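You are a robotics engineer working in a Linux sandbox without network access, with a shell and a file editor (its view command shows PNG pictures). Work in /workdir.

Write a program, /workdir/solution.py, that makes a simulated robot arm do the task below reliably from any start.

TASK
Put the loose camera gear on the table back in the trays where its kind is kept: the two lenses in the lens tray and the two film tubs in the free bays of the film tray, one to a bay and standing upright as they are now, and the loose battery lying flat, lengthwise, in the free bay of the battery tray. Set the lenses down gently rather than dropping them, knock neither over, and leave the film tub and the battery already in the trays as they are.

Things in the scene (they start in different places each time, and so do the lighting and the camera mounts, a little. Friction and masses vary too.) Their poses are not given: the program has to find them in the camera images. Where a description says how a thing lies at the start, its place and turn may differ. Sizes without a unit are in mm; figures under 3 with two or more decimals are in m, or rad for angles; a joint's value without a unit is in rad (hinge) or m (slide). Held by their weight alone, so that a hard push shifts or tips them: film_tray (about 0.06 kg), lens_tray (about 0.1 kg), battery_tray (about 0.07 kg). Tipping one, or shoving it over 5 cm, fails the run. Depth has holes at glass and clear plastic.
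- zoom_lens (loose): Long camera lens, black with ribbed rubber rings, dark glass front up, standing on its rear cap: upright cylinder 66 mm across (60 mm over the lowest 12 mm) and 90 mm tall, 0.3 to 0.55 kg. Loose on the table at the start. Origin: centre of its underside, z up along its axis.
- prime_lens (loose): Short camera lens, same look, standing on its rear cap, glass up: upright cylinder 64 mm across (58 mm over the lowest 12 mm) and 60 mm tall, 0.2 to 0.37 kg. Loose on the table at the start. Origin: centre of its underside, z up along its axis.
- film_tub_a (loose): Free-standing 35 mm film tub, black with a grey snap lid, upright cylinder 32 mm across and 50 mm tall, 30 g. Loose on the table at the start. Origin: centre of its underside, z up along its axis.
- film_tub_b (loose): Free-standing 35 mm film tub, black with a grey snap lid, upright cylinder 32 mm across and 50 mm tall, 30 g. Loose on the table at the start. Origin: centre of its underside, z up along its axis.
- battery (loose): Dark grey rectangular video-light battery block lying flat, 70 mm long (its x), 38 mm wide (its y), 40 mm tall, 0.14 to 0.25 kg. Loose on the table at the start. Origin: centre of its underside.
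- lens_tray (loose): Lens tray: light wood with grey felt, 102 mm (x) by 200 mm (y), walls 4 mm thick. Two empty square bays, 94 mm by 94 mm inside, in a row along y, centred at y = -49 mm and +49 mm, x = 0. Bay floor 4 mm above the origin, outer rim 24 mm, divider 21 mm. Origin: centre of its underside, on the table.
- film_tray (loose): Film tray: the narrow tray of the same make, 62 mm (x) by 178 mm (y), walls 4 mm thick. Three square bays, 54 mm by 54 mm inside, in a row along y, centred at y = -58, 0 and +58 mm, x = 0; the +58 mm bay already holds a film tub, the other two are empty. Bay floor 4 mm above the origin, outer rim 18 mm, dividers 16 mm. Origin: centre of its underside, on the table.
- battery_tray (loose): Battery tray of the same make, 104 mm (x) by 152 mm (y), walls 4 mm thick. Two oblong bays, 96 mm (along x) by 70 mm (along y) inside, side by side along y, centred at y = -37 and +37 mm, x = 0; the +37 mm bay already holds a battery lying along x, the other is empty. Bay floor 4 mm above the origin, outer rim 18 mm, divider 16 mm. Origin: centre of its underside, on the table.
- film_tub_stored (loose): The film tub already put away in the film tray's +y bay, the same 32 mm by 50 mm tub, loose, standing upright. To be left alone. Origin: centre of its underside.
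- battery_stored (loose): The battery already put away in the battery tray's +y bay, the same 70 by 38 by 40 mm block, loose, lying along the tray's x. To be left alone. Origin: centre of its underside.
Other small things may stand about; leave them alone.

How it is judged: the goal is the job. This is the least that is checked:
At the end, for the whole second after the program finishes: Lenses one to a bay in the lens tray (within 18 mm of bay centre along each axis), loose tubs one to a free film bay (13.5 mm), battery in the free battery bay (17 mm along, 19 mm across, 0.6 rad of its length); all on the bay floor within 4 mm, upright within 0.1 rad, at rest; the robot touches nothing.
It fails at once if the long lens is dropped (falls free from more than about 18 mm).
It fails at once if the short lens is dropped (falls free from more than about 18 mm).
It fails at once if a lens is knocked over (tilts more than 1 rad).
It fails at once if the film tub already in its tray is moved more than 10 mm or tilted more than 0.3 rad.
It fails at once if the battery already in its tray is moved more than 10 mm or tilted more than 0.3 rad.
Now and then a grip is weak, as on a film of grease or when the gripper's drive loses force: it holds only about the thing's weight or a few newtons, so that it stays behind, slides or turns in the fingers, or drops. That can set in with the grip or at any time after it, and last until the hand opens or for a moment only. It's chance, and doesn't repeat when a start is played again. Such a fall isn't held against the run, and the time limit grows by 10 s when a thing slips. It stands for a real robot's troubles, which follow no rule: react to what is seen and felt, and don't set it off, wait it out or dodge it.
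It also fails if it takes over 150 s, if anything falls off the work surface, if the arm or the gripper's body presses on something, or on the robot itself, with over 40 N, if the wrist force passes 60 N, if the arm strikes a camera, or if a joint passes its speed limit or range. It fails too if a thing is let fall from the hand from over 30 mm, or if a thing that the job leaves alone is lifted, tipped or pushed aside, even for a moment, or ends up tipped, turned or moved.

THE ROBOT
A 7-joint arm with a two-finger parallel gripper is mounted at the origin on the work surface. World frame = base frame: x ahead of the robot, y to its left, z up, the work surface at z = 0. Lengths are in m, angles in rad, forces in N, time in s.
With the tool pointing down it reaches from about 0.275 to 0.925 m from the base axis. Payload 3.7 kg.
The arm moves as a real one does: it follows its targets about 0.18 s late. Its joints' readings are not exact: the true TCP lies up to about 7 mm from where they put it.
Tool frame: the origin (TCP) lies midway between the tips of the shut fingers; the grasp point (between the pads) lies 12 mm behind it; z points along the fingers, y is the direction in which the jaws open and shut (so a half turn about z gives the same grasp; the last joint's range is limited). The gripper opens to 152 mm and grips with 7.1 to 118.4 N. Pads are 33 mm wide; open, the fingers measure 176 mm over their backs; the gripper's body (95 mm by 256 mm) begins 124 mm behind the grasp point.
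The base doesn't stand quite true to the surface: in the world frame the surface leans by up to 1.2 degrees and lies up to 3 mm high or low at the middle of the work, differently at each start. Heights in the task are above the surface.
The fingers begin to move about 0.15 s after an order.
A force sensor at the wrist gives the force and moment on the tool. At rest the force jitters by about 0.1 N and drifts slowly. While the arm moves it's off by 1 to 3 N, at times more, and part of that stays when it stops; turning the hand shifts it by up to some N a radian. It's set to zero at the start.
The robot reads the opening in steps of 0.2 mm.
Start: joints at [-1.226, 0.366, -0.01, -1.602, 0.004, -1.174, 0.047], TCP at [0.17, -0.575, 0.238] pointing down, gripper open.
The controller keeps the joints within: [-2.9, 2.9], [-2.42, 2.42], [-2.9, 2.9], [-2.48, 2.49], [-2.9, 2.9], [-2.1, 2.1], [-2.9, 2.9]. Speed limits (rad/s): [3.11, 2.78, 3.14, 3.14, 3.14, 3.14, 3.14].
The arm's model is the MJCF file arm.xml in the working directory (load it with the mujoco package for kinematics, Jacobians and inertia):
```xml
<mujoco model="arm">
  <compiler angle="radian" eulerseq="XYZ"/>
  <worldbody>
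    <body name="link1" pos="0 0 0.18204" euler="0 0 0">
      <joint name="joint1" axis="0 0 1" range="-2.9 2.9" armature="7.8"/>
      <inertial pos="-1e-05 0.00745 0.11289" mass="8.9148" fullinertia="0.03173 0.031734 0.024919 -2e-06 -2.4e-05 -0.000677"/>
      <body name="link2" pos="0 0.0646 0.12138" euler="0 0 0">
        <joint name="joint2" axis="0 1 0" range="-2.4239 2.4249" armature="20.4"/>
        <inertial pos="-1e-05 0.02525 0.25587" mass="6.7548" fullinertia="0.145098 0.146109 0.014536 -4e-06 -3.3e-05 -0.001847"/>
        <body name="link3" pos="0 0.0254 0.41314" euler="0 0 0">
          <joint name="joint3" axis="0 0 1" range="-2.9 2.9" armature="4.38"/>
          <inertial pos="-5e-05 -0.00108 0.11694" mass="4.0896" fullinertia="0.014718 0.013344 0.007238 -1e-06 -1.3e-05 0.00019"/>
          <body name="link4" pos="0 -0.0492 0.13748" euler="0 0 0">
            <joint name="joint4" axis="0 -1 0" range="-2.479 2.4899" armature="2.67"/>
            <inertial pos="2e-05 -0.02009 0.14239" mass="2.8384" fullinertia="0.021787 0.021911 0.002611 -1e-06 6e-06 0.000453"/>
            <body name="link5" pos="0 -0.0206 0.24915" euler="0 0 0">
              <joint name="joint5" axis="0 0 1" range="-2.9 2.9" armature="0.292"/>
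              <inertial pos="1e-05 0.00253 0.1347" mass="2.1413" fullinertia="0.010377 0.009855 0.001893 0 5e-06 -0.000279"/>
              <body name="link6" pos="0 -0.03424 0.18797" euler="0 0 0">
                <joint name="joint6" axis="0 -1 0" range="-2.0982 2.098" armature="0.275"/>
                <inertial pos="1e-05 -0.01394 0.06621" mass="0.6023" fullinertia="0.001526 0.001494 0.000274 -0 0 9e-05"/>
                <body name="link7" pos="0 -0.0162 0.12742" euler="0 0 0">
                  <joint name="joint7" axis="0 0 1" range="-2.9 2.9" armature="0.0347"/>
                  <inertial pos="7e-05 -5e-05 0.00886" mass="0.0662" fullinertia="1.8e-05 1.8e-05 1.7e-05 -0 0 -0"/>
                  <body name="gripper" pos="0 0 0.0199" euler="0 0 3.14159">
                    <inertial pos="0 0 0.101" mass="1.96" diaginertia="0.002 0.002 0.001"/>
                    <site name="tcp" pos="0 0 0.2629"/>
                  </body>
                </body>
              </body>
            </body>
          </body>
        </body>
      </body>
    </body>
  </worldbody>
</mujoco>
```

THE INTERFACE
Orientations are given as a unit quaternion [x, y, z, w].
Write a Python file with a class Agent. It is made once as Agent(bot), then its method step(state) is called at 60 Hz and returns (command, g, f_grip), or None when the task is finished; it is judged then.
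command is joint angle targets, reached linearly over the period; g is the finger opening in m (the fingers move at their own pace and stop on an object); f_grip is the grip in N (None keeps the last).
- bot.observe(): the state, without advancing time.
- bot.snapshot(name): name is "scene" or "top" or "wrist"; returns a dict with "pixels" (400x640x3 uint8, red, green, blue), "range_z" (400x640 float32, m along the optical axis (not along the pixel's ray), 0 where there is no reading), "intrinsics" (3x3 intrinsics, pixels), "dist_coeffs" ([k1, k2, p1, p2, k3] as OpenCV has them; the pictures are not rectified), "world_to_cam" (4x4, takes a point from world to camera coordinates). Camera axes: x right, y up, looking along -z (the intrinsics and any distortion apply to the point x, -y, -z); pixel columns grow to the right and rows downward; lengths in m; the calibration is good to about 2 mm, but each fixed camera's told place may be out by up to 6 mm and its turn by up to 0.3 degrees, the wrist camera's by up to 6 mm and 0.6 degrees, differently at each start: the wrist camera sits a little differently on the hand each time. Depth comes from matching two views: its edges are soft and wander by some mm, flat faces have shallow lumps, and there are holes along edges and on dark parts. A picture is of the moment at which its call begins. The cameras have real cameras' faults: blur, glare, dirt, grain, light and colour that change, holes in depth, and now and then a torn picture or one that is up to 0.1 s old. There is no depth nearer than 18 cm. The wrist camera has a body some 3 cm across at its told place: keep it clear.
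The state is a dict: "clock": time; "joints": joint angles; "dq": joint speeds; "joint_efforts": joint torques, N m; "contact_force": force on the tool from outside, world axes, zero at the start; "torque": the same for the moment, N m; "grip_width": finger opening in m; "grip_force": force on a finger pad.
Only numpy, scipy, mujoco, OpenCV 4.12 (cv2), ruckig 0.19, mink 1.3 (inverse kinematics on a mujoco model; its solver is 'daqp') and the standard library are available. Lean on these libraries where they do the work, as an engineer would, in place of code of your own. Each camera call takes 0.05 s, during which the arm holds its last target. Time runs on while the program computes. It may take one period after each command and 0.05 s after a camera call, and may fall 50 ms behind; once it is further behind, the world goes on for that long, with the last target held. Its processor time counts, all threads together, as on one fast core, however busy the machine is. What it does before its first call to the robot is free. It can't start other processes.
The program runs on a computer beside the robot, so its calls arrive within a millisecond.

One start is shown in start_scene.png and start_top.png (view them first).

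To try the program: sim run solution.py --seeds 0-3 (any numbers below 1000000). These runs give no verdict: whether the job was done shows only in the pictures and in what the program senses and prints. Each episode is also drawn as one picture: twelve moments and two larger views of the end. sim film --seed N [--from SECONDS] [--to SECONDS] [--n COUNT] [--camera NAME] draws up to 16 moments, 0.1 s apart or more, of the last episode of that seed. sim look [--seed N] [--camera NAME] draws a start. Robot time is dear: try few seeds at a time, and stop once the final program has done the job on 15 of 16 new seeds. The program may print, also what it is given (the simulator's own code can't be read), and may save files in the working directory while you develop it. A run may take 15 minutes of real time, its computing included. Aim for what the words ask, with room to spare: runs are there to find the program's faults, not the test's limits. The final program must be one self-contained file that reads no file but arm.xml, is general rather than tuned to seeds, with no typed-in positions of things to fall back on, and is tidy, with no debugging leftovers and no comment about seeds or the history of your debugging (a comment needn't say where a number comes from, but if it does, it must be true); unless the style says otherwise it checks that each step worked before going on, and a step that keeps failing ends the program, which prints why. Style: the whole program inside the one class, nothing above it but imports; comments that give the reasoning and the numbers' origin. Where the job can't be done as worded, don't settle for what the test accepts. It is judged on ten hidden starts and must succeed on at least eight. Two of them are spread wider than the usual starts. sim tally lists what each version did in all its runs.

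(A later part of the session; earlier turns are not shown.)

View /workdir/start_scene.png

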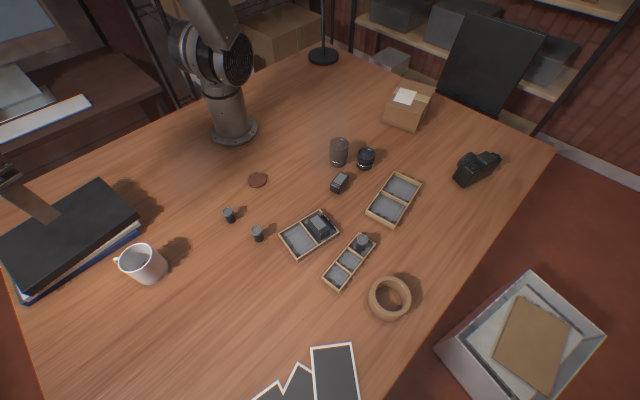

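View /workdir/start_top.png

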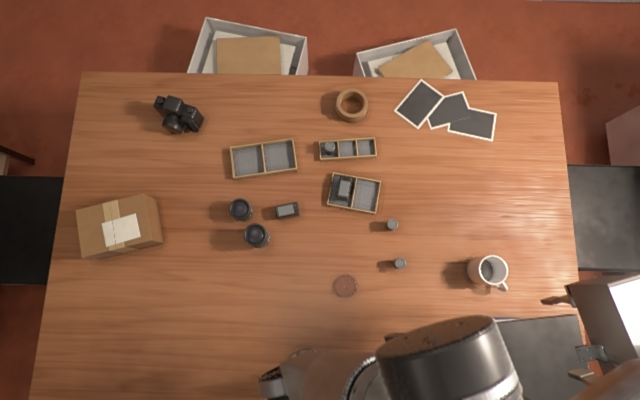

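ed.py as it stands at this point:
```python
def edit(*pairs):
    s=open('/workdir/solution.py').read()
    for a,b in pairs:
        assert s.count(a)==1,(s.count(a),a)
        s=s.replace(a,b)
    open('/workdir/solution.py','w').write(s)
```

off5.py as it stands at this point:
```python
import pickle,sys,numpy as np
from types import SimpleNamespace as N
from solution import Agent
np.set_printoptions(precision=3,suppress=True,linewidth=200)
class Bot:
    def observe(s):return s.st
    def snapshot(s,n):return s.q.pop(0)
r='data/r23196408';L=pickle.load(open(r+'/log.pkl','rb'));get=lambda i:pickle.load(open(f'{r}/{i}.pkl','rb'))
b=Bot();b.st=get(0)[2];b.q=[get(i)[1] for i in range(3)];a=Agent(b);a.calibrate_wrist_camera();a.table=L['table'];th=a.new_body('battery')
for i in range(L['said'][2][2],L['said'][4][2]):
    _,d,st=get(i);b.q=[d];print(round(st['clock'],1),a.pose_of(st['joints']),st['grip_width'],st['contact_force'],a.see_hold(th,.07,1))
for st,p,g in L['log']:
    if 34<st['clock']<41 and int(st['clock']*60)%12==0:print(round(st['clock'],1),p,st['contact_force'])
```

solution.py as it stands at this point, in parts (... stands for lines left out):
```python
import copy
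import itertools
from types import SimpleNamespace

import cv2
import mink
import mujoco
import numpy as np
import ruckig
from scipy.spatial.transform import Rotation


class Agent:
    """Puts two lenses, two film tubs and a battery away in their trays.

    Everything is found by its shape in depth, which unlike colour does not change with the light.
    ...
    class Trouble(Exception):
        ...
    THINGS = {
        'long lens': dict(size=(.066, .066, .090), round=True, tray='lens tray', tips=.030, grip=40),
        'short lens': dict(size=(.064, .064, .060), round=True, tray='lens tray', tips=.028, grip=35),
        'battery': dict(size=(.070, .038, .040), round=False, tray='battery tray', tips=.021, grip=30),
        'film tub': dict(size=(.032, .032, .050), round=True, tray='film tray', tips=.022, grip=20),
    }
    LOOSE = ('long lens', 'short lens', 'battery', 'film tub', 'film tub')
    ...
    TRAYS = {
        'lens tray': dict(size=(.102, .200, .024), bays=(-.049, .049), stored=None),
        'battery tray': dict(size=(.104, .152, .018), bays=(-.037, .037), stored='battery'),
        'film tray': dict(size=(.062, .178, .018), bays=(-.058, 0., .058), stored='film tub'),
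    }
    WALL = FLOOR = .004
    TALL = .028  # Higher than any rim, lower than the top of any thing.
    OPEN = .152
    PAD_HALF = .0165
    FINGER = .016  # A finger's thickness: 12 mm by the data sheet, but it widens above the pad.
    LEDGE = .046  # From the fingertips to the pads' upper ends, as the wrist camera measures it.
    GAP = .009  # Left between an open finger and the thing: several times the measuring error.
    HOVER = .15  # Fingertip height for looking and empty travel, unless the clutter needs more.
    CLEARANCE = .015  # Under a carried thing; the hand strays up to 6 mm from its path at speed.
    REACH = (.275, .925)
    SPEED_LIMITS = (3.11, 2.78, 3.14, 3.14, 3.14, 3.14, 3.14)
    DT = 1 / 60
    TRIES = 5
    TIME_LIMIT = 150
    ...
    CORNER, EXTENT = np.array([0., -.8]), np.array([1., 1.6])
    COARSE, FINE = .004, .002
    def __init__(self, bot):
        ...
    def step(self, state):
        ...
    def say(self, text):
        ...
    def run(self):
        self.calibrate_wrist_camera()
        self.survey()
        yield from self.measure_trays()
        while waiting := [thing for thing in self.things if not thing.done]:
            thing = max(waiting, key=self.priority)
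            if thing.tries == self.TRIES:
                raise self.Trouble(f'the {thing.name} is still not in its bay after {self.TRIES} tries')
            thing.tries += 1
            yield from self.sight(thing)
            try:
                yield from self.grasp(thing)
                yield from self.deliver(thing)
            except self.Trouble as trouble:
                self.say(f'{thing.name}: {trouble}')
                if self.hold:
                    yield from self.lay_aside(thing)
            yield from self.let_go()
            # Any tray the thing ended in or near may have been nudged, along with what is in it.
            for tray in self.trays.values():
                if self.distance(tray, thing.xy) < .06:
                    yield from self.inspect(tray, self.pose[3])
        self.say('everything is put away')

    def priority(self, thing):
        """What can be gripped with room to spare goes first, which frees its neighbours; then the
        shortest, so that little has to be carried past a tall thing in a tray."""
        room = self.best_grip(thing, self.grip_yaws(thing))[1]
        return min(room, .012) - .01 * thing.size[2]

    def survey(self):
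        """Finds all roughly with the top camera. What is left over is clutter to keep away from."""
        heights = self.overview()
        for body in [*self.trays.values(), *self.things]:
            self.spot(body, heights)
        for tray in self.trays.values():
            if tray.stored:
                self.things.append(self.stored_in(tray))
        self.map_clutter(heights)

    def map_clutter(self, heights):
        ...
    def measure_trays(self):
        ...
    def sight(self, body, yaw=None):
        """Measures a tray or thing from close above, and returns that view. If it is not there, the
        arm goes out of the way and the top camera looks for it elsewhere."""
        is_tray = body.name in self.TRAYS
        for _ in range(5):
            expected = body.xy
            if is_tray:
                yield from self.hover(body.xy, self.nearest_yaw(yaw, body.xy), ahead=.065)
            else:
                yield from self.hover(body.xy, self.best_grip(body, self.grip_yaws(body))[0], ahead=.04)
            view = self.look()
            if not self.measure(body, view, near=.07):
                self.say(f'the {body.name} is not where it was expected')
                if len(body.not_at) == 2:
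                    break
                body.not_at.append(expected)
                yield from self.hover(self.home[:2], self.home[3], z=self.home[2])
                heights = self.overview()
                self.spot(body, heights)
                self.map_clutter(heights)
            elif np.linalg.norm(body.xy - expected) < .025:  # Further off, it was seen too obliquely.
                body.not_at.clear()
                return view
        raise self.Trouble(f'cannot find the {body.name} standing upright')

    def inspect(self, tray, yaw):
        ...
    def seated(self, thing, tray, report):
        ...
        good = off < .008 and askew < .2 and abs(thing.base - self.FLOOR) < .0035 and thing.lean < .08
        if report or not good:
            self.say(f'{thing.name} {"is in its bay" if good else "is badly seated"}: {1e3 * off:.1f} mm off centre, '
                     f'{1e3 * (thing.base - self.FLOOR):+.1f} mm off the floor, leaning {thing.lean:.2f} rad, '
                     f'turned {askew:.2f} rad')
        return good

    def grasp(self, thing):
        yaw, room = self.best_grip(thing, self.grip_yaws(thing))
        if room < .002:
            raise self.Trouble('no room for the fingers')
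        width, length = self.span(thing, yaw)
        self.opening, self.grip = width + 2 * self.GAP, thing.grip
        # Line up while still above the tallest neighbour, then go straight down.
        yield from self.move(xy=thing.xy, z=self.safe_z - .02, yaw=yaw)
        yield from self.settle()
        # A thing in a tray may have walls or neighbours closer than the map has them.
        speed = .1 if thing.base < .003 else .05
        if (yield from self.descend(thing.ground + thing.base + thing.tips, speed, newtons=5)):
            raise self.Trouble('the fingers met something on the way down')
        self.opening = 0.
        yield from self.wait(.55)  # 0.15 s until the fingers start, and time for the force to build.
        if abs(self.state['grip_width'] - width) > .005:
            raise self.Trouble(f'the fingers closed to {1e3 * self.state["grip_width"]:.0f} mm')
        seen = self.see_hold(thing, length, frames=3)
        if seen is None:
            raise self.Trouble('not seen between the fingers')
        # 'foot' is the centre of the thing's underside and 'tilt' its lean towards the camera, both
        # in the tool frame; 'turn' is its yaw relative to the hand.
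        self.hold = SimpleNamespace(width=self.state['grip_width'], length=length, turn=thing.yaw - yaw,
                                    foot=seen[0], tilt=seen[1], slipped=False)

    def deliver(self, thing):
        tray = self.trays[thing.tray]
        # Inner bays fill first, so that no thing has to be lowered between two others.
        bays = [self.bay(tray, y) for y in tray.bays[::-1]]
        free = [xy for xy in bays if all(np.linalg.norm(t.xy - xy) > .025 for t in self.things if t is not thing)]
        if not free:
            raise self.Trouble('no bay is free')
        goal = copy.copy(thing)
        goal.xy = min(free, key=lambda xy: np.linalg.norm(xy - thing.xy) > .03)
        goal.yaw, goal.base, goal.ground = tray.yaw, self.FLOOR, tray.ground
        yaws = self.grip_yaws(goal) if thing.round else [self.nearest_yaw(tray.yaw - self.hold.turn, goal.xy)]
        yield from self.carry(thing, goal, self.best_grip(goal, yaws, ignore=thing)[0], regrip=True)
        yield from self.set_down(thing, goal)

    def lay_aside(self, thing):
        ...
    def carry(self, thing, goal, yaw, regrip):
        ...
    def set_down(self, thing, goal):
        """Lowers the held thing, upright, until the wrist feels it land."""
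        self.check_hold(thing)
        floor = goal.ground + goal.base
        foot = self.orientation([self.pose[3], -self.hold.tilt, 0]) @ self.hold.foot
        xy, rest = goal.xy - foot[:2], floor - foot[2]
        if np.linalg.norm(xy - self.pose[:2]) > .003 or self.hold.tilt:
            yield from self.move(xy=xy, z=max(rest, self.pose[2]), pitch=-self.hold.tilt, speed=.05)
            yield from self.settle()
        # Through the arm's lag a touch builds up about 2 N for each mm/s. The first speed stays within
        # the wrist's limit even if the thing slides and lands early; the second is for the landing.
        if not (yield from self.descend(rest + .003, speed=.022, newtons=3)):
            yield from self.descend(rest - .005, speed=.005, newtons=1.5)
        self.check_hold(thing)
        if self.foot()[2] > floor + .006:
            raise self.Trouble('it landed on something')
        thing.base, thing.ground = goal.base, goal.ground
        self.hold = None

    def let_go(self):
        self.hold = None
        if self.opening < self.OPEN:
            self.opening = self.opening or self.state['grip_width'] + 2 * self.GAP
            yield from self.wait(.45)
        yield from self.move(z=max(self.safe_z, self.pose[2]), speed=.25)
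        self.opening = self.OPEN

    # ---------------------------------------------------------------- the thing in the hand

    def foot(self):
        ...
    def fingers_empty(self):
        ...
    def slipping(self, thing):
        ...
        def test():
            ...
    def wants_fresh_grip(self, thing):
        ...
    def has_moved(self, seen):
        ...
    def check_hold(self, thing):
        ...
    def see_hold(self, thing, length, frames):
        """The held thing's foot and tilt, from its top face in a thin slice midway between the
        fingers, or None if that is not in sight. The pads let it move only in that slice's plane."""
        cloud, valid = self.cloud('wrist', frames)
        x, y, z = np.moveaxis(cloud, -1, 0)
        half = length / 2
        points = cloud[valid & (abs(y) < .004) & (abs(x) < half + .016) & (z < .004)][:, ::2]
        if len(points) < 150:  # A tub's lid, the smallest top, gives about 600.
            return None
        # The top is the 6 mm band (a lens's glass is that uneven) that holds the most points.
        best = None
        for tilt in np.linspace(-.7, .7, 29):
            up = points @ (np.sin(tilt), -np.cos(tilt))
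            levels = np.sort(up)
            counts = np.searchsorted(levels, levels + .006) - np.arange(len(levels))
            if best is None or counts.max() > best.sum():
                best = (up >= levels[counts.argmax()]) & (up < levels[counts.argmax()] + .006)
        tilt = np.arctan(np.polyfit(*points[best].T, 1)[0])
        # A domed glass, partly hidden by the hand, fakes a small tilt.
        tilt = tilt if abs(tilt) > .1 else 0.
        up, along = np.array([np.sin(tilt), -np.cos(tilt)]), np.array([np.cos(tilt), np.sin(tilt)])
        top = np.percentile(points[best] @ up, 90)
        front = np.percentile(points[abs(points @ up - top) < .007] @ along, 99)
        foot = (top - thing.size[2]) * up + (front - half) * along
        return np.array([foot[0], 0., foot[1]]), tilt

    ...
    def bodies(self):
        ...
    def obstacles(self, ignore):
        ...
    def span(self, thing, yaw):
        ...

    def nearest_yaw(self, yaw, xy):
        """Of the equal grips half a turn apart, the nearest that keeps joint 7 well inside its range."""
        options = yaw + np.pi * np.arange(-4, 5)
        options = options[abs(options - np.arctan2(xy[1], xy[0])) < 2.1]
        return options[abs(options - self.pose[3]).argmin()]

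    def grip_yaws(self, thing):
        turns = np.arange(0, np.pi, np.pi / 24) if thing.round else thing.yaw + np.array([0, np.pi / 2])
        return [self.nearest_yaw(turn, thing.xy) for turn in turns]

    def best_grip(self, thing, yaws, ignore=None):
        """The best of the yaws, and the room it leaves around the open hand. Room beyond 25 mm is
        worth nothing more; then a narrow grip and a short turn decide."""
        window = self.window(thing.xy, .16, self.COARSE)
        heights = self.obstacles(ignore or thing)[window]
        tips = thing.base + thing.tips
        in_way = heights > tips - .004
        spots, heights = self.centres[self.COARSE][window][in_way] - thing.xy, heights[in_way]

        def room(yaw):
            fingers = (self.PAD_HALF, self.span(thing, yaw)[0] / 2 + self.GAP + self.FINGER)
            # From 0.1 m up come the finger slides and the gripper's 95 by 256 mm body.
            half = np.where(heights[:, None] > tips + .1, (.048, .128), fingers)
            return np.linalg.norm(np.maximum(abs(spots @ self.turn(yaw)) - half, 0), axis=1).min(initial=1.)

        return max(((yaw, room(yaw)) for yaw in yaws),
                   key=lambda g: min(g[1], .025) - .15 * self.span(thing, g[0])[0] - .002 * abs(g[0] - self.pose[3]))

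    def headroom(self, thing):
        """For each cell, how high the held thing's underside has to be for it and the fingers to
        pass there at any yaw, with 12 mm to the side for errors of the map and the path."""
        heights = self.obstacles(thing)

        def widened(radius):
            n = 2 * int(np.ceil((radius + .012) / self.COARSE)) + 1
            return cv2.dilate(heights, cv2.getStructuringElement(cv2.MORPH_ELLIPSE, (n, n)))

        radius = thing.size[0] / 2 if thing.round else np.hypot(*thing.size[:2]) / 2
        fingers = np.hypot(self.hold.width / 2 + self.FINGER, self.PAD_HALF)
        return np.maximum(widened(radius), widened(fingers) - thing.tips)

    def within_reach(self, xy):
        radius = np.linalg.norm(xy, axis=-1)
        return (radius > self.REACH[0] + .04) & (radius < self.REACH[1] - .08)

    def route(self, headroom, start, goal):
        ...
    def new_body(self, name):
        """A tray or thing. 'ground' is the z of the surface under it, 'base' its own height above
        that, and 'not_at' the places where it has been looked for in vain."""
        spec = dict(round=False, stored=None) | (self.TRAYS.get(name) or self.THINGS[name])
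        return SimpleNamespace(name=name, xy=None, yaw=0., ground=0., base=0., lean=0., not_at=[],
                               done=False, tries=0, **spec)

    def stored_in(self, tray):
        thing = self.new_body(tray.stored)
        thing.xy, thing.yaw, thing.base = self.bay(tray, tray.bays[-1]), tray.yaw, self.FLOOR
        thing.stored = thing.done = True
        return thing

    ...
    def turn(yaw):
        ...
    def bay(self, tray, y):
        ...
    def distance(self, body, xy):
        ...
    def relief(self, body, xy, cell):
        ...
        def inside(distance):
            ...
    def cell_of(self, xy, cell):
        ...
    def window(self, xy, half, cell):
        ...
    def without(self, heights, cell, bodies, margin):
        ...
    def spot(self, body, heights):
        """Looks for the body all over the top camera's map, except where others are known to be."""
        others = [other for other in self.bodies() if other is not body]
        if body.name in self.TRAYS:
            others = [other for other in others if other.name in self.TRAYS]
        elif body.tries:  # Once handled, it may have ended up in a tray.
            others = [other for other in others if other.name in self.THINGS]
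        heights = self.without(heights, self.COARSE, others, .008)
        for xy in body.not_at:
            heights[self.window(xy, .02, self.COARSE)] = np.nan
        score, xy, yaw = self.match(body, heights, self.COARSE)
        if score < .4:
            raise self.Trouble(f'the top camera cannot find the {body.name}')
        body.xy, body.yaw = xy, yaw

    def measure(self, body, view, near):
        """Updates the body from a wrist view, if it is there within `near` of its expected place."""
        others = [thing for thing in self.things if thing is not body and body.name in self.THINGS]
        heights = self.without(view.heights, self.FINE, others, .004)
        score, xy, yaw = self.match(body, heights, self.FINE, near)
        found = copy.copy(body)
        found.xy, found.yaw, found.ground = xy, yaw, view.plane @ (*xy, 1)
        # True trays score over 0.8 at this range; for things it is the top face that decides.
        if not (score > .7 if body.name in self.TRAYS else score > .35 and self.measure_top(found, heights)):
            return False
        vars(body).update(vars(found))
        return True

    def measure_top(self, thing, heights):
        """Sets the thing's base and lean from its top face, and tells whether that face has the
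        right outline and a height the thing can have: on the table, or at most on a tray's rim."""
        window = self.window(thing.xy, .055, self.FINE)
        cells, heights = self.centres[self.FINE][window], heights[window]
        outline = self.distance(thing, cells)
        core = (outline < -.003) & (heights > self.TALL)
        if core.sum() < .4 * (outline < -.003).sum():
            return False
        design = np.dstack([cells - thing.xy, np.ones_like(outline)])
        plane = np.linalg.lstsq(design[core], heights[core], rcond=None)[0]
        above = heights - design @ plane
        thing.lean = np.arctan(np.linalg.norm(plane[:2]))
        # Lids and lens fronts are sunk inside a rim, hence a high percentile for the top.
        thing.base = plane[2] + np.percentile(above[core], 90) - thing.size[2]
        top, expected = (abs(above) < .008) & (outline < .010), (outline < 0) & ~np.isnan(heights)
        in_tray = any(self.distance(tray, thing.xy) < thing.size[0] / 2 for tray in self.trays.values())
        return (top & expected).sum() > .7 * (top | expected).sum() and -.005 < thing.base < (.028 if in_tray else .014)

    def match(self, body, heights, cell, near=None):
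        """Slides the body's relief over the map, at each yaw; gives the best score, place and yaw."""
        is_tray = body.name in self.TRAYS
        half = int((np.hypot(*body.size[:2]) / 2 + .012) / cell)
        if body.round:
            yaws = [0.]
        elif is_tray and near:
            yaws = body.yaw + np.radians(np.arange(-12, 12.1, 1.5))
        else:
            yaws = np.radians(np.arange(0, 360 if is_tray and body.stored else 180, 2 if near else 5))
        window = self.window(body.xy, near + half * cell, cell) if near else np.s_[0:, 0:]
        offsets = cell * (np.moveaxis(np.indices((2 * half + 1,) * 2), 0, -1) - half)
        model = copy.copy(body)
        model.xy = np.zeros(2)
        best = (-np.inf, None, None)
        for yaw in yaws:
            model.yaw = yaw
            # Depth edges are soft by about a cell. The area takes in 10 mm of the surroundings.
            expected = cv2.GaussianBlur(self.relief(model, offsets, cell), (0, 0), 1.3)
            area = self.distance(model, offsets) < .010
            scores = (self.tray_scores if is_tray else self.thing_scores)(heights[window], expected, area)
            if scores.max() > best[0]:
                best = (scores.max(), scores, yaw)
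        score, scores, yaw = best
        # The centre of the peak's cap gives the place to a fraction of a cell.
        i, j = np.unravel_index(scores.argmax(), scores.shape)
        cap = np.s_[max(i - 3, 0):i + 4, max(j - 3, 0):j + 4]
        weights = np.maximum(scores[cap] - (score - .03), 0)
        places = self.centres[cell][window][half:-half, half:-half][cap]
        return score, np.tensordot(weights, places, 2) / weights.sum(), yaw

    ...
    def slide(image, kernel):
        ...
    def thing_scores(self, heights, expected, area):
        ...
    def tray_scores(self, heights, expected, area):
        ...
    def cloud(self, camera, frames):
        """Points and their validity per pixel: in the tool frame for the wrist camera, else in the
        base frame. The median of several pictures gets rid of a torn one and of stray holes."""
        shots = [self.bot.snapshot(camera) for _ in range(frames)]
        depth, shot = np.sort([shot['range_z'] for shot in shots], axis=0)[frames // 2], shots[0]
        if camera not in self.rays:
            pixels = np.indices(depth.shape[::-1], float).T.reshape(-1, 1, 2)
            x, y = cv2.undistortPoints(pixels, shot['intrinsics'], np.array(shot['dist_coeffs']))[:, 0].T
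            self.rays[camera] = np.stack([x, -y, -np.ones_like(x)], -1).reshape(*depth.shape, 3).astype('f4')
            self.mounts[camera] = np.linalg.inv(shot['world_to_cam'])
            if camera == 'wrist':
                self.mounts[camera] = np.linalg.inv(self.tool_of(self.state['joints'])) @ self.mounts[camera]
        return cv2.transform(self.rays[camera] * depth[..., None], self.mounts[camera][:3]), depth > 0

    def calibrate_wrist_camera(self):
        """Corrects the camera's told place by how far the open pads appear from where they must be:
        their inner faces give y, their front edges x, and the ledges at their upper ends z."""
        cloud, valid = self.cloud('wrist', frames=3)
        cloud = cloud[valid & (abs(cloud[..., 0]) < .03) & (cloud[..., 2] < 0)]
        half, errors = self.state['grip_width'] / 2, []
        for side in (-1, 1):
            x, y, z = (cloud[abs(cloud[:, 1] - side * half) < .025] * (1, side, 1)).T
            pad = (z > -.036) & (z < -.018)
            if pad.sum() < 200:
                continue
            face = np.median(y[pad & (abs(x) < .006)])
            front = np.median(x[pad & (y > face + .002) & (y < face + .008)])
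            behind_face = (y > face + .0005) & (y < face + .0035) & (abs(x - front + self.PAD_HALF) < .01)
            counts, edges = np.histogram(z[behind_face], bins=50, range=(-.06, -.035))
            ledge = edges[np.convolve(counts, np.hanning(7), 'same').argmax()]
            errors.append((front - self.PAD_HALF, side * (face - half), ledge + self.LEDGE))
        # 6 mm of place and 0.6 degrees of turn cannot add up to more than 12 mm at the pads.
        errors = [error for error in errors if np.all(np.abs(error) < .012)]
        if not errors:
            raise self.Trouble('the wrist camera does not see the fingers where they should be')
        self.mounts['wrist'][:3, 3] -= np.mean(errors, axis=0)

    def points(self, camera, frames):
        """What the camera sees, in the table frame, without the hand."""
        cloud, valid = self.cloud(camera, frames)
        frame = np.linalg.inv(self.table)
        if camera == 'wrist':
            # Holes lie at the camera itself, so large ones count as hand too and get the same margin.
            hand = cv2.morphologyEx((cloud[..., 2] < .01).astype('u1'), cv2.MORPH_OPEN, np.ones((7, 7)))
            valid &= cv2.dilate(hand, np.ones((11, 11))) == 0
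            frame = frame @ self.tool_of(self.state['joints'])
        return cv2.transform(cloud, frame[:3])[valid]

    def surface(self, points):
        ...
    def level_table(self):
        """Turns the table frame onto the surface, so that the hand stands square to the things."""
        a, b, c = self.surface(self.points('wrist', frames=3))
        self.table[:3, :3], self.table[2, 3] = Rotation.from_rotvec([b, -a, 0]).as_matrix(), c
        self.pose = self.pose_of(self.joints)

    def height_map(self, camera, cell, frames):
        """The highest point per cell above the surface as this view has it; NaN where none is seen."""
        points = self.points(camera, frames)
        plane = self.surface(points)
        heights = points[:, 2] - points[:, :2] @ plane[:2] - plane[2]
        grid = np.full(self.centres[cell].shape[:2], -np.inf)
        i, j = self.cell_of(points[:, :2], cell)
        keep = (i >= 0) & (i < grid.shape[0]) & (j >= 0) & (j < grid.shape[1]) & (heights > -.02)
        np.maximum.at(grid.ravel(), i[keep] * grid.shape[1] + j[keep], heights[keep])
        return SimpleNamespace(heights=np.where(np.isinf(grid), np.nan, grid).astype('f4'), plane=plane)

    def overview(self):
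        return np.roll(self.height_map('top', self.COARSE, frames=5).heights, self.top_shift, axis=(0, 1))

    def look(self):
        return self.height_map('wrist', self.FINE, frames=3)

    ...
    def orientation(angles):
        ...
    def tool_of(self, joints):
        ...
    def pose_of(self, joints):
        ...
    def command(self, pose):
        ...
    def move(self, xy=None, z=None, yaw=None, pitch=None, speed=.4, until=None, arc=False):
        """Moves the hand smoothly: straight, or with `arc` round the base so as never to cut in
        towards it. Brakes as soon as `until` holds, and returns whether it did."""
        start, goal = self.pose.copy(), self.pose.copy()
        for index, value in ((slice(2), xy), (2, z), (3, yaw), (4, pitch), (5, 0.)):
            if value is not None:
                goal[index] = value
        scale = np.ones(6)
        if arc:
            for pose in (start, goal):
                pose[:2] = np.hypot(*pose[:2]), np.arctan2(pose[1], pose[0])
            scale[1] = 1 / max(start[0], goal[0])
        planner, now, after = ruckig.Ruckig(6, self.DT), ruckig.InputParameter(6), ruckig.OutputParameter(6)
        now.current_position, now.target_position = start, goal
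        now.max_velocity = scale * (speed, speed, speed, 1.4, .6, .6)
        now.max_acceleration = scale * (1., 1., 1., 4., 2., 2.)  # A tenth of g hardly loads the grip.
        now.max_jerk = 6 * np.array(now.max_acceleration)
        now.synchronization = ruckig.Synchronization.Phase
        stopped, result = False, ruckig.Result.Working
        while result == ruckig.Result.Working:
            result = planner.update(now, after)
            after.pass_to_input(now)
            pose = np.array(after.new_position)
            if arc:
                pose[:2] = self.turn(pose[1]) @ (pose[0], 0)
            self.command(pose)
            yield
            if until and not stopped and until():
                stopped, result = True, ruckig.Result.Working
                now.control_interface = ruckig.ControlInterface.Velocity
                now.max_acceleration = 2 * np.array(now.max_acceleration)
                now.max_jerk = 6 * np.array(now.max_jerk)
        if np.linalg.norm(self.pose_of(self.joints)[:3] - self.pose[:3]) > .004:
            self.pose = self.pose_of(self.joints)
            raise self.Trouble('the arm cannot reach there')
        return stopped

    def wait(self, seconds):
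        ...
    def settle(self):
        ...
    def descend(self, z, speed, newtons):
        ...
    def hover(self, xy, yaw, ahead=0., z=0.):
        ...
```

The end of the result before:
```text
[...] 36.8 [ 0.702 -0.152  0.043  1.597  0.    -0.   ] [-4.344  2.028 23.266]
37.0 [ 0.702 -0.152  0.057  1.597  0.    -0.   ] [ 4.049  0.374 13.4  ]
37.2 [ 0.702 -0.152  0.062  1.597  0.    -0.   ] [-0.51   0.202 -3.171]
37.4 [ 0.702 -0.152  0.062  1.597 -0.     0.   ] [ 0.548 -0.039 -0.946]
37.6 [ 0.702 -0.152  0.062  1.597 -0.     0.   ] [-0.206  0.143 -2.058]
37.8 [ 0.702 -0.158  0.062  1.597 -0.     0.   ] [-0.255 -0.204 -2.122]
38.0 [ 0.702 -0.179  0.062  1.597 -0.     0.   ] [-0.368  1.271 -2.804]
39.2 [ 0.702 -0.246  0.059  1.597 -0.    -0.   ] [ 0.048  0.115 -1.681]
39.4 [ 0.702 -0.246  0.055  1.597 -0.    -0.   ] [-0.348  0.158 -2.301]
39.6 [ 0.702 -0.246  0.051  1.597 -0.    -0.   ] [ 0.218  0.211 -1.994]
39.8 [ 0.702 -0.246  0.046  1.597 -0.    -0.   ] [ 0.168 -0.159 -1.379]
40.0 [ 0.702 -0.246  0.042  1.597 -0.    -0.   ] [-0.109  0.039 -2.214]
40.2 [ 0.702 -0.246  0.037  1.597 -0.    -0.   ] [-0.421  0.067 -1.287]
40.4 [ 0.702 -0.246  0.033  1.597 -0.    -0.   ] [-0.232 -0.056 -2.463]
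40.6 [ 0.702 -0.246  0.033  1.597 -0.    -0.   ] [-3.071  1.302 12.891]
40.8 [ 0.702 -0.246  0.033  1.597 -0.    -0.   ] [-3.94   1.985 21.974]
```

```bash
cd /workdir; python - <<'E'
from ed import edit
s=open('solution.py').read()
def between(a,b): i=s.index(a);return s[i:s.index(b,i)]
edit(
("from scipy.spatial","from scipy.optimize import least_squares\nfrom scipy.spatial"),
(between("            yield from self.sight(thing)\n","            # Any tray"),'''            yield from self.sight(thing)
            try:
                if thing.toppled:
                    yield from self.stand_up(thing)
                else:
                    yield from self.grasp(thing)
                    yield from self.deliver(thing)
            except self.Trouble as trouble:
                self.say(f'{thing.name}: {trouble}')
                if self.hold:
                    yield from self.lay_aside(thing)
            yield from self.let_go()
'''),
(between("    def priority(self","    def survey"),'''    def priority(self, thing):
        """First whatever has been moved and not seen since, as the map is wrong until then. Next what
        can be gripped with room to spare, which frees its neighbours; and of those the shortest, so
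        that little has to be carried past a tall thing in a tray."""
        if thing.moved:
            return 1.
        room = self.best_grip(thing, self.grip_yaws(thing))[1]
        if thing.toppled and not self.standing_site(thing):
            room = 0.
        return min(room, .012) - .01 * thing.size[2]

'''),
("            if not self.measure(body, view, near=.07):\n","            if not (self.measure(body, view, near=.07) or self.measure_toppled(body, view)):\n"),
("""                body.not_at.clear()
""","""                body.not_at, body.moved = [], False
"""),
("f'cannot find the {body.name} standing upright'","f'cannot find the {body.name} in a pose it can be handled in'"),
(between("    def grasp(self","        seen = self.see_hold(thing, length"),'''    def close_on(self, thing):
        yaw, room = self.best_grip(thing, self.grip_yaws(thing))
        if room < .002:
            raise self.Trouble('no room for the fingers')
        width = self.span(thing, yaw)[0]
        self.opening, self.grip = width + 2 * self.GAP, thing.grip
        # Line up while still above the tallest neighbour, then go straight down.
        yield from self.move(xy=thing.xy, z=self.safe_z - .02, yaw=yaw)
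        yield from self.settle()
        thing.moved = True
        # A thing that has been dropped may have walls or neighbours closer than the map has them.
        speed = .1 if abs(thing.base) < .003 and not thing.toppled else .05
        if (yield from self.descend(thing.ground + self.tip_height(thing), speed, newtons=5)):
            raise self.Trouble('the fingers met something on the way down')
        self.opening = 0.
        yield from self.wait(.55)  # 0.15 s until the fingers start, and time for the force to build.
        if abs(self.state['grip_width'] - width) > .005:
            raise self.Trouble(f'the fingers closed to {1e3 * self.state["grip_width"]:.0f} mm')

    def grasp(self, thing):
        yield from self.close_on(thing)
        yaw = self.pose[3]
        length = self.span(thing, yaw)[1]
'''),
(between("    def let_go(self","        if self.opening < self.OPEN"),'''    def stand_up(self, thing):
        """Picks up a toppled tub from above and pitches the hand until it can be set on its end."""
        if not (site := self.standing_site(thing)):
            raise self.Trouble('no clear place to stand it up')
        xy, yaw = site
        self.say(f'the {thing.name} has toppled; standing it up')
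        yield from self.close_on(thing)
        width, radius = self.state['grip_width'], thing.size[0] / 2
        pitch = -min(thing.lean, self.MAX_PITCH)
        axis = np.array([np.sin(thing.lean), 0, -np.cos(thing.lean)])
        foot = (0, 0, self.tip_height(thing) - thing.middle) - (thing.size[2] / 2 + self.LID_SIDE) * axis
        foot = self.orientation([yaw, pitch, 0]) @ foot
        rest = radius * np.sin(thing.lean + pitch) - foot[2]

        def lost():
            return self.state['grip_width'] < width - .008

        for target in (dict(z=self.safe_z, speed=.2), dict(xy=xy - foot[:2], yaw=yaw, arc=True),
                       dict(pitch=pitch), dict(z=rest + .02, speed=.15)):
            if (yield from self.move(**target, until=lost)):
                raise self.Trouble('it slipped out of the fingers')
            thing.xy = self.pose[:2].copy()
        yield from self.settle()
        # The arm's errors do not cancel in so different a posture, so feel over a wider range.
        if not (yield from self.descend(rest - .015, speed=.012, newtons=1.5)):
            raise self.Trouble('did not feel it land')
        thing.xy, thing.base, thing.lean, thing.toppled = xy, 0., 0., False

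    def let_go(self):
        if self.hold:  # With no proper place found, at least it is not dropped.
            yield from self.descend(self.pose[2] - self.foot()[2] - .005, speed=.02, newtons=2)
            self.hold = None
'''),
("""        self.opening = self.OPEN

    # ---""","""        self.opening = self.OPEN
        if abs(self.pose[4]) > .1:
            yield from self.move(pitch=0.)

    # ---"""),
("now.max_velocity = scale * (speed, speed, speed, 1.4, .6, .6)","now.max_velocity = scale * (speed, speed, speed, 1.4, .8, .8)"),
("""    REACH = (""","""    # Pitched further, the gripper's body would come within 30 mm of the table. A tub that lay flat
    # then still leans 0.35 rad, but rights itself from up to atan(16 / 25) = 0.57 rad.
    MAX_PITCH = 1.22
    LID_SIDE = .006  # A toppled tub is gripped this far off its middle, for that same clearance.
    REACH = ("""),
(between("    def grip_yaws(self","    def best_grip"),'''    def grip_yaws(self, thing):
        if thing.toppled:
            # The lid must be on the camera's side, as far as joint 7 allows; the jaws do the rest.
            bearing = np.arctan2(thing.xy[1], thing.xy[0])
            return [bearing + np.clip((thing.heading - bearing + np.pi) % (2 * np.pi) - np.pi, -2.75, 2.75)]
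        turns = np.arange(0, np.pi, np.pi / 24) if thing.round else thing.yaw + np.array([0, np.pi / 2])
        if thing.lean > .12:
            # A lean along the pads can be seen and undone by pitching the hand; one across them cannot.
            along = abs(np.cos(turns - thing.heading))
            turns = turns[along > .95 * along.max()]
        return [self.nearest_yaw(turn, thing.xy) for turn in turns]

    def tip_height(self, thing):
        if not thing.toppled:
            return thing.base + thing.tips
        # Well below the tub's axis if the rims around it allow.
        rims = [tray.size[2] for tray in self.trays.values() if self.distance(tray, thing.xy) < .01]
        return max(thing.middle - .009, max(rims, default=0.) + .0045)

    def standing_site(self, thing):
        """The nearest place and yaw at which the pitched hand, lying along a circle round the base
        where the arm reaches it easily, clears everything; None if there is none."""
        heights = self.obstacles(thing)
        cells, heights = self.centres[self.COARSE][heights > 0], heights[heights > 0]
        sites = [(self.turn(bearing) @ (radius, 0), bearing + side * np.pi / 2)
                 for radius in np.arange(.38, .61, .04) for bearing in np.arange(-.8, .81, .1) for side in (-1, 1)]
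        for xy, yaw in sorted(sites, key=lambda site: np.linalg.norm(site[0] - thing.xy)):
            behind, aside = (((cells - xy) @ self.turn(yaw)) * (-1, 1)).T
            under = (behind > -.06) & (behind < .5) & (abs(aside) < np.where(behind < .07, .06, .15))
            # The hand's underside rises about 1 in 3 from the fingers to the wrist.
            if np.all(heights[under] < behind[under] / 3 - .035):
                return xy, yaw
        return None

'''),
("        tips = thing.base + thing.tips\n        in_way","        tips = self.tip_height(thing)\n        in_way"),
("goal.yaw, goal.base, goal.ground = tray.yaw, self.FLOOR, tray.ground","goal.yaw, goal.lean, goal.base, goal.ground = tray.yaw, 0., self.FLOOR, tray.ground"),
("        thing.base, thing.ground = goal.base, goal.ground\n","        thing.base, thing.ground, thing.lean = goal.base, goal.ground, 0.\n"),
(between('        """A tray or thing. ',"    def stored_in"),'''        """A tray or thing. 'ground' is the z of the surface under it and 'base' its own height above
        that. Its top leans by 'lean' towards 'heading'. 'middle' is the height of a toppled tub's
        centre, and 'not_at' the places where it has been looked for in vain."""
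        spec = dict(round=False, stored=None) | (self.TRAYS.get(name) or self.THINGS[name])
        return SimpleNamespace(name=name, xy=None, yaw=0., ground=0., base=0., lean=0., heading=0., middle=0.,
                               toppled=False, moved=False, done=False, tries=0, not_at=[], **spec)

'''),
(between("        elif body.tries:","        body.xy, body.yaw = xy, yaw"),'''        elif body.tries:  # Once handled, it may have ended up in a tray, but it is not old clutter.
            others = [other for other in others if other.name in self.THINGS]
            heights = np.where(cv2.dilate(self.clutter, np.ones((5, 5))) > .015, np.nan, heights)
        heights = self.without(heights, self.COARSE, others, .008)
        for xy in body.not_at:
            heights[self.window(xy, .02, self.COARSE)] = np.nan
        score, xy, yaw = self.match(body, heights, self.COARSE)
        # What stands as described scores 0.5 or more; what was dropped may not, and need only stand out.
        if score < (.15 if body.tries else .4):
            raise self.Trouble(f'the top camera cannot find the {body.name}')
'''),
("        thing.lean = np.arctan(np.linalg.norm(plane[:2]))\n","        thing.lean, thing.heading = np.arctan(np.linalg.norm(plane[:2])), np.arctan2(-plane[1], -plane[0])\n"),
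("        found.xy, found.yaw, found.ground = xy, yaw, view.plane @ (*xy, 1)\n","        found.xy, found.yaw, found.ground, found.toppled = xy, yaw, view.plane @ (*xy, 1), False\n"),
("    def match(self",'''    def measure_toppled(self, thing, view):
        """Looks for a dropped tub at any tilt: fits a cylinder to the nearest blob of its size that is
        higher than the rims and is nothing else known."""
        if thing.name != 'film tub' or not thing.tries:
            return False
        heights = self.without(view.heights, self.FINE, [t for t in self.things if t is not thing], .008)
        cluttered = self.clutter[self.cell_of(self.centres[self.FINE], self.COARSE)] > .015
        _, labels, stats, middles = cv2.connectedComponentsWithStats(((heights > .023) & ~cluttered).astype('u1'))
        areas = stats[:, cv2.CC_STAT_AREA] * self.FINE ** 2
        blobs = np.flatnonzero((areas > .0006) & (areas < .0026))  # Its outline covers 800 to 1800 mm2.
        if not len(blobs):
            return False
        blob = min(blobs, key=lambda b: np.linalg.norm(self.CORNER + middles[b, ::-1] * self.FINE - thing.xy))
        mine = (labels[self.cell_of(view.points[:, :2], self.FINE)] == blob) & (view.points[:, 2] > .02)
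        points, grey = view.points[mine], view.grey[mine]
        radius, half = thing.size[0] / 2, thing.size[2] / 2

        def axis(p):
            return np.array([np.sin(p[3]) * np.cos(p[4]), np.sin(p[3]) * np.sin(p[4]), np.cos(p[3])])

        def off_surface(p):
            along = (points - p[:3]) @ axis(p)
            across = np.linalg.norm(np.cross(points - p[:3], axis(p)), axis=1)
            return np.maximum(abs(along) - half, across - radius)

        fit = min((least_squares(off_surface, [*(points.mean(axis=0) - (0, 0, radius)), lean, heading],
                                 loss='soft_l1', f_scale=.001, x_scale=[.01] * 3 + [.4] * 2, max_nfev=25)
                   for lean in (.6, 1.4) for heading in np.arange(6) * np.pi / 3), key=lambda fit: fit.cost)
        if np.percentile(abs(fit.fun), 80) > .003:
            return False
        lid = axis(fit.x) * np.sign(axis(fit.x)[2])
        along = (points - fit.x[:3]) @ lid
        if lid[2] < .6:  # Lying, either end may be the grey lid; the rest of the tub is black.
            upper, lower = (np.median(grey[end > end.max() - .007]) for end in (along, -along))
            lid = lid if upper > lower else -lid
        middle = fit.x[:3] + self.LID_SIDE * lid
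        thing.xy, thing.middle, thing.ground = middle[:2], middle[2], view.plane @ (*middle[:2], 1)
        thing.lean, thing.heading, thing.toppled = np.arccos(lid[2]), np.arctan2(lid[1], lid[0]), True
        return True

    def match(self'''),
("'middle' is the height of a toppled tub's\n        centre, and","'middle' is the height at which a toppled\n        tub's axis is gripped, and"),
('''"""Points and their validity per pixel: in the tool frame for the wrist camera, else in the
        base frame. The''','''"""Per pixel a point (in the tool frame for the wrist camera, else in the base frame), its
        validity and its grey. The'''),
("self.mounts[camera][:3]), depth > 0","self.mounts[camera][:3]), depth > 0, shot['pixels'][..., 1]"),
("cloud, valid = self.cloud('wrist', frames)","cloud, valid, _ = self.cloud('wrist', frames)"),
("cloud, valid = self.cloud('wrist', frames=3)","cloud, valid, _ = self.cloud('wrist', frames=3)"),
("cloud, valid = self.cloud(camera, frames)","cloud, valid, grey = self.cloud(camera, frames)"),
("return cv2.transform(cloud, frame[:3])[valid]","return cv2.transform(cloud, frame[:3])[valid], grey[valid]"),
('"""What the camera sees, in the table frame, without the hand."""','"""The points the camera sees, in the table frame and without the hand, and their greys."""'),
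("self.surface(self.points('wrist', frames=3))","self.surface(self.points('wrist', frames=3)[0])"),
(between("        points = self.points(camera, frames)","    def overview"),'''        points, grey = self.points(camera, frames)
        plane = self.surface(points)
        points[:, 2] -= points[:, :2] @ plane[:2] + plane[2]
        grid = np.full(self.centres[cell].shape[:2], -np.inf, 'f4')
        i, j = self.cell_of(points[:, :2], cell)
        keep = (i >= 0) & (i < grid.shape[0]) & (j >= 0) & (j < grid.shape[1]) & (points[:, 2] > -.02)
        np.maximum.at(grid.ravel(), i[keep] * grid.shape[1] + j[keep], points[keep, 2])
        grid[np.isinf(grid)] = np.nan
        return SimpleNamespace(heights=grid, plane=plane, points=points[keep], grey=grey[keep])

'''),
)
E
cat > off6.py <<'E'
import pickle,sys,time,numpy as np
from solution import Agent
np.set_printoptions(precision=3,suppress=True,linewidth=200)
class Bot:
    def observe(s):return s.st
    def snapshot(s,n):return s.q.pop(0)
for r in ('data/r23196408','data/r23088216','data/r23078088'):
    L=pickle.load(open(r+'/log.pkl','rb'));get=lambda i:pickle.load(open(f'{r}/{i}.pkl','rb'))
    b=Bot();b.st=get(0)[2];b.q=[get(i)[1] for i in range(8)];a=Agent(b);a.calibrate_wrist_camera();a.survey();a.table=L['table']
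    n=[n for t,x,n in L['said'] if 'not where' in x][0];b.q=[get(i)[1] for i in range(n-3,n)];a.state=get(n-1)[2]
    a.joints=a.state['joints'];a.pose=a.pose_of(a.joints);v=a.look()
    th=[t for t in a.things[3:5] if not a.measure(t,v,.02)]
    th=max(th,key=lambda t:np.linalg.norm(t.xy-a.pose[:2]));th.tries=1;th.xy=a.pose[:2]+a.turn(a.pose[3])@(.04,0)
    t0=time.process_time();print(a.measure_toppled(th,v),th.xy,th.middle,th.lean,(th.heading-a.pose[3]+np.pi)%(2*np.pi)-np.pi,a.tip_height(th),a.best_grip(th,a.grip_yaws(th)),a.standing_site(th),time.process_time()-t0)
for rad in (.38,.58):
  for side in (-1,1):
    a.joints=get(0)[2]['joints'];a.pose=a.pose_of(a.joints)
    for _ in a.move(xy=a.turn(.3)@(rad,0),z=.15,yaw=.3+side*np.pi/2,arc=True):pass
    Q=[]
    for tg in (dict(pitch=-1.22),dict(z=.03,speed=.15),dict(z=.15),dict(pitch=0.)):
        for _ in a.move(**tg):Q.append(a.joints)
        print(a.joints,end=' ')
    print('\n',abs(np.diff(Q,axis=0)).max(0)*60)
E
python off6.py
```

```text
True [0.52  0.201] 0.01494199992792957 1.5610491573461764 -2.6889876149650918 0.00594199992792957 (np.float64(-1.773579462495527), np.float64(0.03729248831511726)) (array([0.314, 0.215]), np.float64(-0.9707963267948969)) 0.5616076140000006
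True [0.642 0.159] 0.026475830106961123 1.2639022754695546 0.020710533393734742 0.0225 (np.float64(1.3296358188758066), np.float64(0.0593329115823165)) (array([0.333, 0.182]), np.float64(-1.0707963267948968)) 0.5393006670000009
True [0.623 0.05 ] 0.014903491190947086 1.5621514894915687 -1.5397740960257507 0.0059034911909470866 (np.float64(-2.669982498431913), np.float64(0.021183876473996405)) (array([0.451, 0.091]), np.float64(1.7707963267948963)) 0.3326850290000003
[ 1.244  0.81  -0.154 -2.05  -0.643 -1.374  2.87 ] [ 1.343  1.089 -0.284 -1.979 -0.548 -1.152  2.87 ] [ 1.244  0.81  -0.154 -2.05  -0.643 -1.374  2.87 ] [ 0.382  0.095 -0.    -2.216 -0.003 -0.825  1.655] 
 [0.833 0.764 0.815 0.355 0.93  0.514 1.413]
[-0.463  0.771  0.    -1.93   0.748 -1.535 -2.834] [-0.579  0.979  0.161 -1.919  0.683 -1.316 -2.87 ] [-0.463  0.771 -0.    -1.93   0.748 -1.535 -2.834] [ 0.382  0.095  0.    -2.216 -0.003 -0.825 -1.487] 
 [0.856 0.62  0.568 0.221 0.947 0.586 1.451]
[ 0.905  0.909 -0.    -1.686 -0.885 -1.555  2.706] [ 0.904  1.094  0.    -1.648 -0.894 -1.462  2.82 ] [ 0.905  0.909 -0.    -1.686 -0.885 -1.555  2.706] [ 0.354  0.406  0.    -1.776 -0.002 -0.953  1.626] 
 [0.52  0.488 0.    0.16  0.908 0.551 1.064]
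[-0.272  0.907  0.    -1.507  0.915 -1.65  -2.552] [-0.272  1.092  0.    -1.469  0.912 -1.56  -2.668] [-0.272  0.907 -0.    -1.507  0.915 -1.65  -2.552] [ 0.354  0.406 -0.    -1.776 -0.002 -0.953 -1.516] 
 [0.567 0.487 0.    0.209 0.897 0.567 1.038]
```

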